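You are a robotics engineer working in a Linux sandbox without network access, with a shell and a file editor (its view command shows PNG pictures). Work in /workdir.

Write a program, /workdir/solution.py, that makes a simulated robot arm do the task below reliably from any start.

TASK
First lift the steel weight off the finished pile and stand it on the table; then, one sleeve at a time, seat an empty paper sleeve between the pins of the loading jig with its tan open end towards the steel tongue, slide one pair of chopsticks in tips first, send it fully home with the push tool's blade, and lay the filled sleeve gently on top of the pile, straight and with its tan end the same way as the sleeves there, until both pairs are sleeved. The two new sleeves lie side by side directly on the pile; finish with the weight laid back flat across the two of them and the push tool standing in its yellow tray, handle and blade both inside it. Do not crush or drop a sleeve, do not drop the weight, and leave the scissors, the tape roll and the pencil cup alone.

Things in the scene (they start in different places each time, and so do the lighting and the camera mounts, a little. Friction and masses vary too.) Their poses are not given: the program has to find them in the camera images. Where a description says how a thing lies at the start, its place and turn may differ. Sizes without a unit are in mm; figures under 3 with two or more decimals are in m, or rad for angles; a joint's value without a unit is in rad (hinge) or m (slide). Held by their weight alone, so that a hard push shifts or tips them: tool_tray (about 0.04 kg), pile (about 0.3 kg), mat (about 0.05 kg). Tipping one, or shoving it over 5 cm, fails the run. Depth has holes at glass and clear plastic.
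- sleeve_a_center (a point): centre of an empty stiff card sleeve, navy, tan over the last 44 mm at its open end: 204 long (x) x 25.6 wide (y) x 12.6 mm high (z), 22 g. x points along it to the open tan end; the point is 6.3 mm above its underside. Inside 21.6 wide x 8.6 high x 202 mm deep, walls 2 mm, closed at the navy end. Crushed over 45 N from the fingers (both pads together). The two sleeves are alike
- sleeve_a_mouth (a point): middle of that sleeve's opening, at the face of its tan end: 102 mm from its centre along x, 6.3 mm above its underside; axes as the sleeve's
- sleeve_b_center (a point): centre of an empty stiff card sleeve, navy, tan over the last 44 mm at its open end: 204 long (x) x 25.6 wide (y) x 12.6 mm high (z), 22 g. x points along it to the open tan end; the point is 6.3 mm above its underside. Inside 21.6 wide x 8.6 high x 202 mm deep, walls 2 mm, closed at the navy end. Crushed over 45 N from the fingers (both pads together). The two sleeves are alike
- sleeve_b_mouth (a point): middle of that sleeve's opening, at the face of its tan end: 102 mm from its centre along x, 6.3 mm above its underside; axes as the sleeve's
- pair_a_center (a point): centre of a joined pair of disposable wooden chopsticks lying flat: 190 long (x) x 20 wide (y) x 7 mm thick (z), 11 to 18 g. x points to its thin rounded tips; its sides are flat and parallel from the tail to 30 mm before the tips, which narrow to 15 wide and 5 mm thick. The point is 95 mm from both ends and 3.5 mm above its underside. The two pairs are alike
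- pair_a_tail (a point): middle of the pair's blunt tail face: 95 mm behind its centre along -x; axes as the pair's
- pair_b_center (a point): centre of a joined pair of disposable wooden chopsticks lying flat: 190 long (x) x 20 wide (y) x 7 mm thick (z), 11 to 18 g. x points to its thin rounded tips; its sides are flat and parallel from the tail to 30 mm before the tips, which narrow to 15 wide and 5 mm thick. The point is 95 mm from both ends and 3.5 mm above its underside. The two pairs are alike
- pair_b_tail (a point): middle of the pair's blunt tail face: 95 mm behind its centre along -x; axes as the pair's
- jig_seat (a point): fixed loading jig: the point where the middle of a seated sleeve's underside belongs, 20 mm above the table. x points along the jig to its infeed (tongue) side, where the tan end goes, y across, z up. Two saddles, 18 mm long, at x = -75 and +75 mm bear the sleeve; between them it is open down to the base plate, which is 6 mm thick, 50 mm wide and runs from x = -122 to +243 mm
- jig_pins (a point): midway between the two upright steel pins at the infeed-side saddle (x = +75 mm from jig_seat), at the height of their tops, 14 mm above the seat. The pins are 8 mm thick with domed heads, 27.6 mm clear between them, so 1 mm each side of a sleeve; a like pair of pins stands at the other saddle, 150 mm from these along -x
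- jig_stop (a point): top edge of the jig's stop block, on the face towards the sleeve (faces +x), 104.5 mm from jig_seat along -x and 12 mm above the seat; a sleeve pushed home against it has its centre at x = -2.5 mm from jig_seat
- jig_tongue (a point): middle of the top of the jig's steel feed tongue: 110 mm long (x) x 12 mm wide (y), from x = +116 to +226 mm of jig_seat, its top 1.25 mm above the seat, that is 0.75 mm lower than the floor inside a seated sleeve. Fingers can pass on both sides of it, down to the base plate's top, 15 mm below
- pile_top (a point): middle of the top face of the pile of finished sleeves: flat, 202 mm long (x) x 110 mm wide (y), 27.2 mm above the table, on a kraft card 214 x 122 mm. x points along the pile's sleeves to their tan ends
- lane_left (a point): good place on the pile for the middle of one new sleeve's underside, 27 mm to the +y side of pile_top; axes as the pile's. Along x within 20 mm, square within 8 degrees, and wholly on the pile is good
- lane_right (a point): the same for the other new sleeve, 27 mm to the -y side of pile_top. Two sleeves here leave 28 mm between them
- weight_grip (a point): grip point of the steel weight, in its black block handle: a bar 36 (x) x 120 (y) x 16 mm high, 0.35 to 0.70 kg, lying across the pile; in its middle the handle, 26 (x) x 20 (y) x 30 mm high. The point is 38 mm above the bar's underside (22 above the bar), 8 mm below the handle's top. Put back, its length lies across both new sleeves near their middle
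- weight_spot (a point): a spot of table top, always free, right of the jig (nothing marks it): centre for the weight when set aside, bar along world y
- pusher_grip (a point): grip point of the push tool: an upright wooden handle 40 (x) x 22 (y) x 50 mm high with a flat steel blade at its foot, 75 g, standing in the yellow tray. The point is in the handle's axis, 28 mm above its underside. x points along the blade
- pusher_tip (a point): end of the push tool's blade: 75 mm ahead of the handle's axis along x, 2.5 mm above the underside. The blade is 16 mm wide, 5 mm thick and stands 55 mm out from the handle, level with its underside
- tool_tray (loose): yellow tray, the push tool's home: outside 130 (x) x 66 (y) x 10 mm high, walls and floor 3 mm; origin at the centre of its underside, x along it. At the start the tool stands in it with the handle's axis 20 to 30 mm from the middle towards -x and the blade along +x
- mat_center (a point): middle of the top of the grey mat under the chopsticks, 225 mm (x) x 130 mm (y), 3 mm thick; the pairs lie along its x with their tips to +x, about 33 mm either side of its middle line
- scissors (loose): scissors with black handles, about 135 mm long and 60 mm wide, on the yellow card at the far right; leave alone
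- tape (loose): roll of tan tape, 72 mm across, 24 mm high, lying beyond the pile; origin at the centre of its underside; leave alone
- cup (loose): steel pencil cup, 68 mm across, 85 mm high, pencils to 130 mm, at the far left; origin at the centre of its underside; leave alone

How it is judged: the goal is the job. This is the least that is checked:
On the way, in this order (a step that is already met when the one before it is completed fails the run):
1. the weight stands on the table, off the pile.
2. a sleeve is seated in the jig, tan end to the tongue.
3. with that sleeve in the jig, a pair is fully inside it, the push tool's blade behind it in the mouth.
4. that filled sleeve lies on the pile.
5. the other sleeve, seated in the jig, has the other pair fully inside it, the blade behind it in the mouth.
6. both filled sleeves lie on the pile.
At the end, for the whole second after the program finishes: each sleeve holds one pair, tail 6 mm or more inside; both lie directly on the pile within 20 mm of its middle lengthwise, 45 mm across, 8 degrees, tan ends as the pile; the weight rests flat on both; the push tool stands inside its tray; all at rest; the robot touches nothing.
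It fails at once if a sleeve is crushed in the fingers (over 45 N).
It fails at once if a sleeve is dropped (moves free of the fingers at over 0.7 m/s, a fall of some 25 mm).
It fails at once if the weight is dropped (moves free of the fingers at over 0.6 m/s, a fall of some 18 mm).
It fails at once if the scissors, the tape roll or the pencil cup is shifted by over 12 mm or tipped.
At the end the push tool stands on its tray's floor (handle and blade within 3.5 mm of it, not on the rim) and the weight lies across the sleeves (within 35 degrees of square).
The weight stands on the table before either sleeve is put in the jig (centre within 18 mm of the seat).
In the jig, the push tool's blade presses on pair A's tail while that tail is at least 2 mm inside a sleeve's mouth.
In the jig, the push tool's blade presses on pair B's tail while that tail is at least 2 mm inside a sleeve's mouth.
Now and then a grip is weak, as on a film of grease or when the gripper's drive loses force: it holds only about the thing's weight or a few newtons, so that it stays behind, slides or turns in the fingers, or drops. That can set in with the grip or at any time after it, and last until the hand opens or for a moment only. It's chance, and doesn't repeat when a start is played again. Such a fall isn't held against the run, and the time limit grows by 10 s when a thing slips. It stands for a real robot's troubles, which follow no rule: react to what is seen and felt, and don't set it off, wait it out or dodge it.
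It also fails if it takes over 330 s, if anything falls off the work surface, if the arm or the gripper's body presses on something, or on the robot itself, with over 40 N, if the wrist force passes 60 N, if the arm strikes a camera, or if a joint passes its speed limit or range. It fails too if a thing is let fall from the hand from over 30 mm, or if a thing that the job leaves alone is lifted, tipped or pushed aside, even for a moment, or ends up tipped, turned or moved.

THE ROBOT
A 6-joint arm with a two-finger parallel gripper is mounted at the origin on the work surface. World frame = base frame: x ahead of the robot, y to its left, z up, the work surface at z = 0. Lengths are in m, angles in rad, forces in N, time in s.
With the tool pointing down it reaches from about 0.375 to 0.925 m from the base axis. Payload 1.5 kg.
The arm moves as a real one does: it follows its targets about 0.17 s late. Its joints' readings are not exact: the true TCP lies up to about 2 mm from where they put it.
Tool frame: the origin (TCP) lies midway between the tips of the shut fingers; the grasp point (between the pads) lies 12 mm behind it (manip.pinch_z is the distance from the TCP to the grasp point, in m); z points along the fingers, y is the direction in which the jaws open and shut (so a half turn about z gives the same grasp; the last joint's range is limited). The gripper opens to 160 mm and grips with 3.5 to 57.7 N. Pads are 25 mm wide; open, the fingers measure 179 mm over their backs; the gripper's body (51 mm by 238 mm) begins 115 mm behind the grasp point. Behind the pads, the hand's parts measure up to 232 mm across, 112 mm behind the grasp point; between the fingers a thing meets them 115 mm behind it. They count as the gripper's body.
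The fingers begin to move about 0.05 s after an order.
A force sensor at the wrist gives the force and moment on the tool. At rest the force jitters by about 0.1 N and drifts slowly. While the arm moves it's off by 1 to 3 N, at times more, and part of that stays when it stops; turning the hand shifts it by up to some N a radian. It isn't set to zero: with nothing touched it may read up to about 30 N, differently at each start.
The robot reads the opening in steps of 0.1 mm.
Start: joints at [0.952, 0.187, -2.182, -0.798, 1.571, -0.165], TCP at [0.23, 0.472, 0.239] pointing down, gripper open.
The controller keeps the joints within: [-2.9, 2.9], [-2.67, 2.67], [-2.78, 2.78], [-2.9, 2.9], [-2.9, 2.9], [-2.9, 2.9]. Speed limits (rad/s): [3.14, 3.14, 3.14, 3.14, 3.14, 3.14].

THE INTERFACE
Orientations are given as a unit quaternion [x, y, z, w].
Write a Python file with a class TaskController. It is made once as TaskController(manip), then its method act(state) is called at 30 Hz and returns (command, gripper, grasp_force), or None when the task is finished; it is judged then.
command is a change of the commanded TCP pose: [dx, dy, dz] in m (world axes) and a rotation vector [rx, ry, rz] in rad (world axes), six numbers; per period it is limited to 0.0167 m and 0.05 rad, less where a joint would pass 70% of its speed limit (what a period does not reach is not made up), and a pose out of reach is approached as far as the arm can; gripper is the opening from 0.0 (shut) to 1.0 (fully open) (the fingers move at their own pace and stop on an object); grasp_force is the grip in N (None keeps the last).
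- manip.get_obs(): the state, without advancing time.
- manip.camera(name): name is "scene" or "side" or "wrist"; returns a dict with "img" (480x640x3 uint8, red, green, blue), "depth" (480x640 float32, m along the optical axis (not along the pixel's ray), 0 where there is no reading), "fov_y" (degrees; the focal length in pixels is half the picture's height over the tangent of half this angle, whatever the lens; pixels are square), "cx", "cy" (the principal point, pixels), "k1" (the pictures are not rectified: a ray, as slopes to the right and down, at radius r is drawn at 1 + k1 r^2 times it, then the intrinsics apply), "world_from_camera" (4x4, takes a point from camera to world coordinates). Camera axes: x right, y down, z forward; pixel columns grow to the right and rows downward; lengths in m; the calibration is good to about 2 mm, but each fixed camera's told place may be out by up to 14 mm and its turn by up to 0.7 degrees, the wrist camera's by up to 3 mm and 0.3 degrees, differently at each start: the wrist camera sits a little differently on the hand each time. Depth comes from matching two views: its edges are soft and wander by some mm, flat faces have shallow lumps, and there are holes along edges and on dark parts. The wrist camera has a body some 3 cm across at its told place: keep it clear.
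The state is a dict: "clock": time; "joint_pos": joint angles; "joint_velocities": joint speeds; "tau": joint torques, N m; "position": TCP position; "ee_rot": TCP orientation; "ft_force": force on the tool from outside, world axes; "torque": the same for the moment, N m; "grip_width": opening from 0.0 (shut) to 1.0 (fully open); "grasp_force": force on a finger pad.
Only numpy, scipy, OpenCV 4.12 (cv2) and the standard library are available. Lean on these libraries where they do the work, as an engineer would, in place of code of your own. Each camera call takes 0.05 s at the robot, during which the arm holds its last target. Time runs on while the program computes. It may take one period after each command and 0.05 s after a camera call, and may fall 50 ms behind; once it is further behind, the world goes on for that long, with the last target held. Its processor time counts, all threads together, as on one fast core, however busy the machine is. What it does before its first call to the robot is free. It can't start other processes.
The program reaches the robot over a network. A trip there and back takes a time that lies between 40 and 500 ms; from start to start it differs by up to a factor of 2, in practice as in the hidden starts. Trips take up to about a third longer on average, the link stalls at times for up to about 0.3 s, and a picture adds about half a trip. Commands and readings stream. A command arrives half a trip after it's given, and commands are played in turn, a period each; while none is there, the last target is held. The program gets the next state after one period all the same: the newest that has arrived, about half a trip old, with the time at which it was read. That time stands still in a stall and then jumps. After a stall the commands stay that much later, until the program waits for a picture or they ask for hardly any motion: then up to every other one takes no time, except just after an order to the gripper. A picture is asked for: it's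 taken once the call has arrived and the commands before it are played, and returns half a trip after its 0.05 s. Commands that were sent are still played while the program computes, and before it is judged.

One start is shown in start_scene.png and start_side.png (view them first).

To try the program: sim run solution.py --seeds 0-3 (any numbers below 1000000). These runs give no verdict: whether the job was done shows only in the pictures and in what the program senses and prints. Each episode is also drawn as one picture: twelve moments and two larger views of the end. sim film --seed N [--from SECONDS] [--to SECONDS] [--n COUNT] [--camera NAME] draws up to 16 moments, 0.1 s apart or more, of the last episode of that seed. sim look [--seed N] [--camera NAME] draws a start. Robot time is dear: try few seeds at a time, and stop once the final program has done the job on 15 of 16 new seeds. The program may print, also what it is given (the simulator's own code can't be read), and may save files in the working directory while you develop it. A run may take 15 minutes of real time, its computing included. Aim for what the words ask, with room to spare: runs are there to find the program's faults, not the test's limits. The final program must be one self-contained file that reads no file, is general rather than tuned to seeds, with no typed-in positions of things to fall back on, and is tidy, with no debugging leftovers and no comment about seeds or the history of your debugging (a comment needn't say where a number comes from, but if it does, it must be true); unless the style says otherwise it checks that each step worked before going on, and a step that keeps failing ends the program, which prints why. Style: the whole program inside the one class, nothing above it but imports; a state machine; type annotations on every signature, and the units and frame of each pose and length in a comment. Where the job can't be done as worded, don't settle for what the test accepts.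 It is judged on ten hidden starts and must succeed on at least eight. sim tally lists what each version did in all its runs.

View /workdir/start_scene.png

View /workdir/start_side.png

```bash
cd /workdir; ls -la; sim --help; sim run --help; sim film --help; sim look --help; nproc; python3 -V
```

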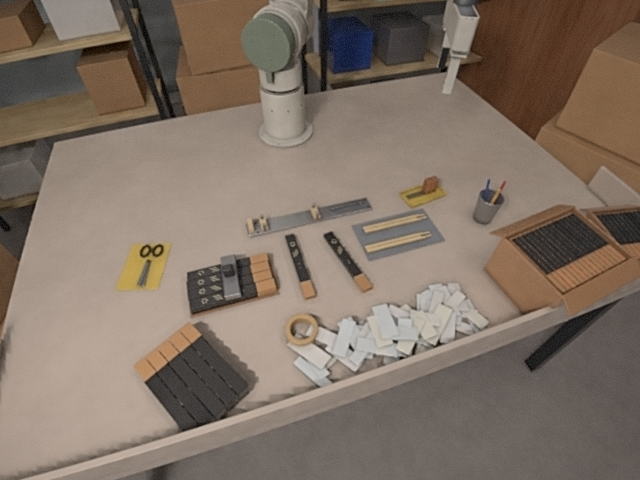

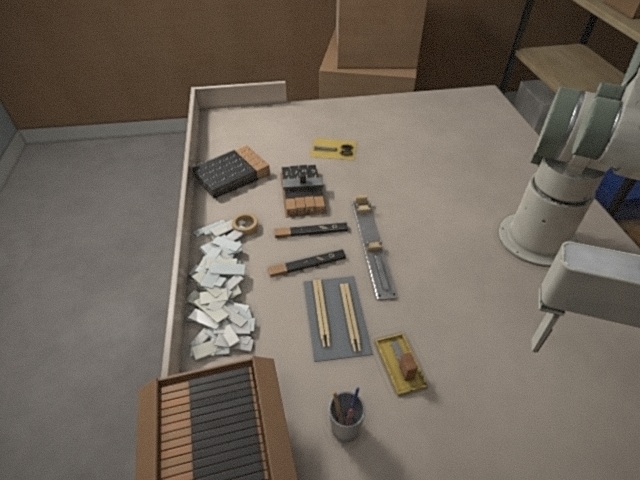

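```text
total 884
drwxr-xr-x  3 agent agent   4096 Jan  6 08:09 .
drwxr-xr-x 23 root  root    4096 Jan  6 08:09 ..
drwxr-xr-x  2 agent agent   4096 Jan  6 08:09 pics
-rw-r--r--  1 agent agent 430312 Jan  1  1970 start_scene.png
-rw-r--r--  1 agent agent 457168 Jan  1  1970 start_side.png
usage: sim [-h] {run,look,film,tally} ...

positional arguments:
  {run,look,film,tally}

options:
  -h, --help            show this help message and exit
usage: sim run [-h] [--seeds SEEDS] [--film] program

positional arguments:
  program

options:
  -h, --help     show this help message and exit
  --seeds SEEDS
  --film
usage: sim film [-h] [--seed SEED] [--from START] [--to STOP] [--n N]
                [--camera CAMERA]

options:
  -h, --help       show this help message and exit
  --seed SEED
  --from START
  --to STOP
  --n N
  --camera CAMERA
usage: sim look [-h] [--seed SEED] [--camera CAMERA]

options:
  -h, --help       show this help message and exit
  --seed SEED
  --camera CAMERA
4
Python 3.13.15
```

```bash
cd /workdir; for s in 1 2 3; do sim look --seed $s --camera scene; done; sim look --seed 1 --camera wrist; ls pics; python3 -c "import matplotlib; print(matplotlib.__version__)"; python3 -c "import scipy,cv2,numpy;print(scipy.__version__,cv2.__version__,numpy.__version__)"; sim tally
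```

```text
picture: /workdir/pics/look_1.png
picture: /workdir/pics/look_2.png
picture: /workdir/pics/look_3.png
picture: /workdir/pics/look_4.png
look_1.png
look_2.png
look_3.png
look_4.png
1.16.1 4.12.0 2.3.5
no runs yet
Traceback (most recent call last):
  File "<string>", line 1, in <module>
    import matplotlib; print(matplotlib.__version__)
    ^^^^^^^^^^^^^^^^^
ModuleNotFoundError: No module named 'matplotlib'
```

```bash
cd /workdir; python3 -c "
import cv2,numpy as np
I=[cv2.imread(f'pics/look_{i}.png') for i in range(1,5)]
print([i.shape for i in I])
cv2.imwrite('m.png',np.vstack([np.hstack(I[:2]),np.hstack(I[2:])]))"
```

View /workdir/m.png

```text
[(480, 640, 3), (480, 640, 3), (480, 640, 3), (480, 640, 3)]
```

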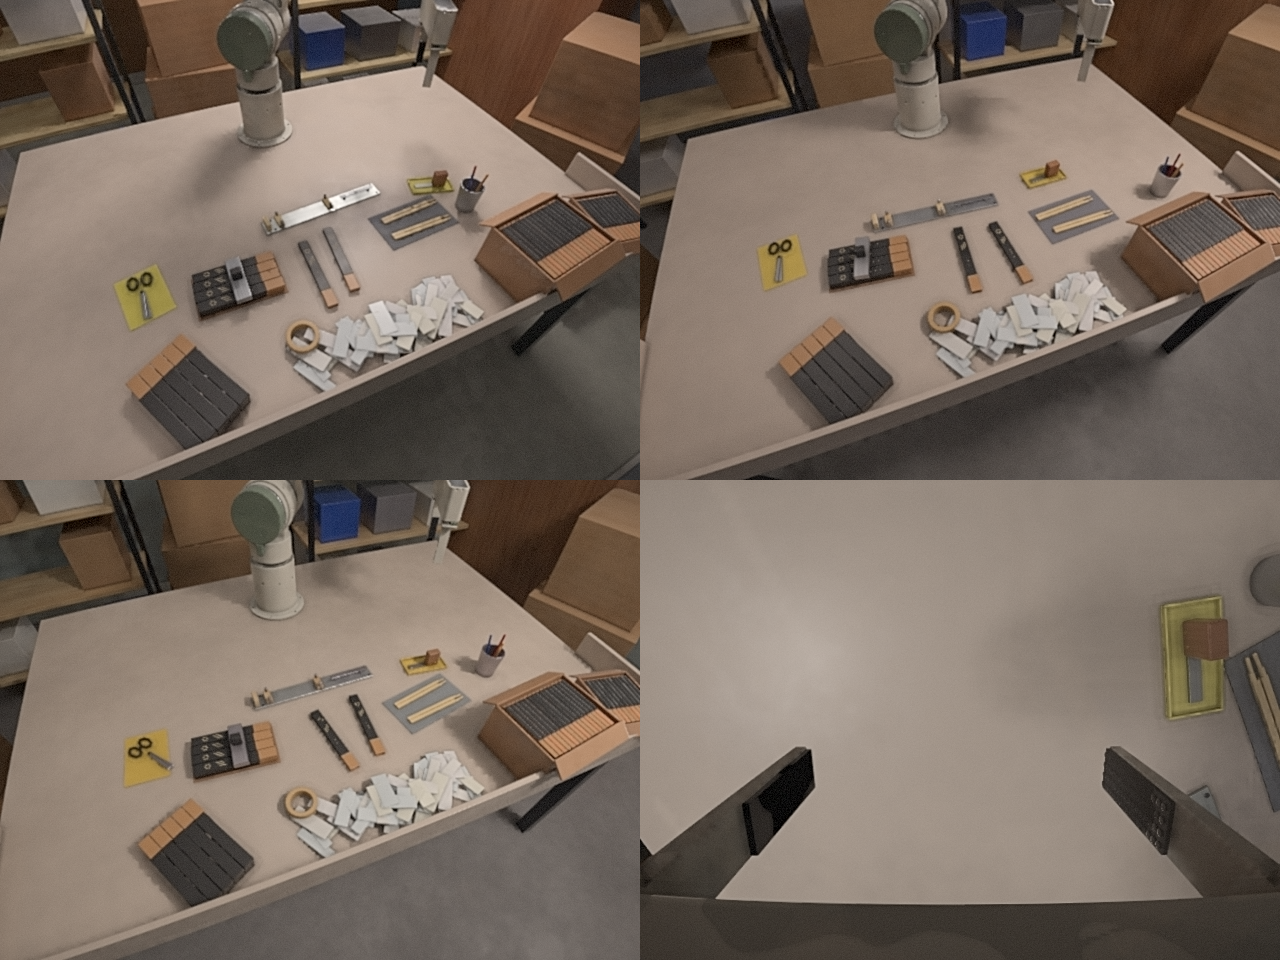

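```bash
mkdir -p /workdir/dev/data; cd /workdir; cat > dev/probe0.py <<'E'
import numpy as np, pickle, time
from scipy.spatial.transform import Rotation as R
class TaskController:
    def __init__(s, manip):
        s.m=manip; s.g=None
    def run(s):
        st=s.st
        print({k:v for k,v in st.items()}, s.m.pinch_z, [a for a in dir(s.m) if not a.startswith('_')])
        out={}
        for n in ('scene','side','wrist'):
            c=s.m.camera(n); out[n]=c
            print(n,{k:v for k,v in c.items() if k not in('img','depth')}, s.m.get_obs()['clock'])
        out['st']=st
        pickle.dump(out,open('/workdir/dev/data/p0.pkl','wb'))
        for i in range(40):
            yield (np.array([0.004 if i<10 else 0,0,0,0,0,0]),0.0 if i>5 else 1.0,10)
            print(round(s.st['clock'],3),s.st['position'].round(4),s.st['grip_width'],s.st['grasp_force'],s.st['ft_force'].round(2))
    def act(s,st):
        s.st=st
        if s.g is None: s.g=s.run()
        return next(s.g,None)
E
time sim run dev/probe0.py --seeds 0
```

```text
seed 0: ran (3.0 s)
  peaks (forces smoothed over 0.04 s; joint_speed as a share of its limit): {'wrist_N': 1.83, 'joint_speed': 0.06}
  printed:
    {'clock': 0.0, 'joint_pos': array([ 0.95178932,  0.19238486, -2.18949225, -0.79184309,  1.57084231,
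           -0.16520435]), 'joint_velocities': array([ 0.00122266, -0.00154673, -0.00157975, -0.00265751, -0.00268004,
           -0.00010204]), 'tau': array([-9.16466919e-02, -3.16681271e+01,  1.94834121e+01, -5.09540319e+00,
           -1.14397555e-02,  7.94996782e-03]), 'position': array([0.22647654, 0.46671   , 0.23106475]), 'ee_rot': array([ 0.8480135 ,  0.52988733, -0.00889314,  0.00366495]), 'ft_force': array([  8.42950403,  16.47840879, -27.61899761]), 'torque': array([ 0.40084054, -0.49619222, -0.17277865]), 'grasp_force': 0.0, 'grip_width': 0.9998437109277319} 0.0115 ['MotionError', 'camera', 'get_obs', 'pinch_z']
    scene {'fov_y': 67.50300016113465, 'cx': 320.23984324366967, 'cy': 236.74903567391635, 'k1': -0.06384164646722976, 'world_from_camera': array([[ 0.35368432,  0.7308808 , -0.58371281,  1.1133185 ],
           [ 0.93533547, -0.27140891,  0.22690255, -0.24651095],
           [ 0.00741386, -0.62621917, -0.77961181,  0.77528268],
           [ 0.        ,  0.        ,  0.        ,  1.        ]])} 0.1
    side {'fov_y': 55.952452446425305, 'cx': 319.63761056245187, 'cy': 236.28999285828039, 'k1': 0.03145904250469052, 'world_from_camera': array([[-0.99421373,  0.05704617, -0.09102081,  0.7036821 ],
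           [ 0.10521494,  0.68794971, -0.71809123,  0.76621996],
           [ 0.02165339, -0.72351291, -0.68997116,  0.84777939],
           [ 0.        ,  0.        ,  0.        ,  1.        ]])} 0.2083
    wrist {'fov_y': 63.94541733459603, 'cx': 316.3554334698968, 'cy': 237.13498482408576, 'k1': -0.07342384538936411, 'world_from_camera': array([[ 0.89887096, -0.42227855, -0.11709749,  0.25925182],
           [-0.43819571, -0.8685521 , -0.23152057,  0.53895677],
           [-0.0039391 ,  0.25941874, -0.96575691,  0.4290693 ],
           [ 0.        ,  0.        ,  0.        ,  1.        ]])} 0.325
    0.358 [0.2264 0.4667 0.231 ] 0.9998437109277319 0.0 [  8.16  16.11 -27.71]
    0.392 [0.2264 0.4666 0.2309] 0.9998437109277319 0.0 [  8.05  16.2  -27.8 ]
    0.425 [0.2264 0.4666 0.2309] 0.9998437109277319 0.0 [  8.1   16.14 -27.91]
    0.458 [0.2264 0.4666 0.2309] 0.9998437109277319 0.0 [  7.79  16.16 -27.89]
    0.492 [0.2269 0.4667 0.2311] 0.9998437109277319 0.0 [  6.59  16.23 -28.39]
    0.525 [0.2287 0.4671 0.2317] 0.9998437109277319 0.0 [  6.39  16.15 -29.63]
    0.558 [0.2319 0.4679 0.2327] 0.9998437109277319 0.0 [  6.81  17.04 -28.92]
    0.592 [0.2358 0.4688 0.2339] 0.9998437109277319 0.0 [  6.62  16.69 -28.54]
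    0.625 [0.24   0.4698 0.2351] 0.9980307576894225 0.0 [  7.06  16.94 -28.03]
    0.658 [0.2443 0.4704 0.2359] 0.9789947486871717 0.0 [  7.71  17.09 -27.3 ]
    0.692 [0.2486 0.4708 0.2365] 0.948174543635909 0.0 [  7.41  16.97 -27.61]
    0.725 [0.2527 0.471  0.2368] 0.9119154788697175 0.0 [  7.46  15.57 -27.87]
    0.758 [0.2568 0.471  0.2369] 0.8729369842460616 0.0 [  6.75  15.57 -27.05]
    0.792 [0.2608 0.471  0.237 ] 0.8321455363840962 0.0 [  8.4   16.89 -28.49]
    0.825 [0.2643 0.471  0.2372] 0.7904476119029757 0.0 [  9.07  16.07 -27.71]
    0.858 [0.2666 0.4711 0.2373] 0.7478432108027007 0.0 [  9.94  15.47 -27.84]
    0.892 [0.268  0.4712 0.2374] 0.7061452863215805 0.0 [  8.81  16.09 -28.23]
    0.925 [0.2688 0.4712 0.2375] 0.6635408852213054 0.0 [  8.62  16.3  -28.3 ]
    0.958 [0.2692 0.4711 0.2375] 0.6218429607401851 0.0 [  8.34  16.11 -27.87]
    0.992 [0.2694 0.4711 0.2376] 0.57923855963991 0.0 [  8.49  16.4  -28.07]
    1.025 [0.2694 0.4712 0.2378] 0.5366341585396349 0.0 [  8.79  16.53 -28.05]
    1.058 [0.2695 0.4714 0.2379] 0.49493623405851467 0.0 [  8.15  16.56 -27.95]
    1.092 [0.2696 0.4714 0.2379] 0.4523318329582396 0.0 [  8.3   16.53 -27.88]
    1.125 [0.2696 0.4715 0.238 ] 0.4097274318579645 0.0 [  8.27  16.39 -28.03]
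    1.158 [0.2697 0.4715 0.2381] 0.3680295073768442 0.0 [  8.36  16.26 -28.04]
    1.192 [0.2697 0.4716 0.2382] 0.3254251062765691 0.0 [  8.22  16.34 -27.87]
    1.225 [0.2698 0.4717 0.2382] 0.2828207051762941 0.0 [  8.42  16.33 -27.8 ]
    1.258 [0.2698 0.4717 0.2382] 0.24112278069517382 0.0 [  8.37  16.35 -27.92]
    1.292 [0.2698 0.4717 0.2383] 0.19851837959489874 0.0 [  8.31  16.24 -27.97]
    1.325 [0.2698 0.4718 0.2383] 0.15591397849462366 0.0 [  8.22  16.34 -27.99]
    1.358 [0.2699 0.4718 0.2383] 0.11421605401350339 0.0 [  8.28  16.45 -28.03]
    1.392 [0.2699 0.4718 0.2384] 0.07161165291322831 0.0 [  8.15  16.38 -27.95]
    1.425 [0.2699 0.4718 0.2384] 0.03625906476619155 0.0 [  8.33  16.51 -28.05]
    1.458 [0.2699 0.4718 0.2384] 0.018129532383095774 0.0 [  8.29  16.37 -28.18]
    1.492 [0.2699 0.4719 0.2384] 0.009064766191547887 0.0 [  8.33  16.38 -27.99]
    1.525 [0.2699 0.4719 0.2384] 0.0045323830957739435 0.0 [  8.19  16.39 -27.85]
    1.558 [0.2699 0.4719 0.2384] 0.002719429857464366 0.0 [  8.2   16.36 -28.02]
    1.583 [0.2699 0.4719 0.2384] 0.002719429857464366 0.0 [  8.35  16.53 -27.84]
    1.625 [0.27   0.4718 0.2384] 0.002719429857464366 0.0 [  8.34  16.42 -27.66]
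    1.658 [0.27   0.4718 0.2384] 0.002719429857464366 0.0 [  8.5   16.38 -27.81]
seed 0 drawn, picture: /workdir/pics/film_1_0.png
1 run

real	0m5.723s
user	0m0.038s
sys	0m0.000s
```

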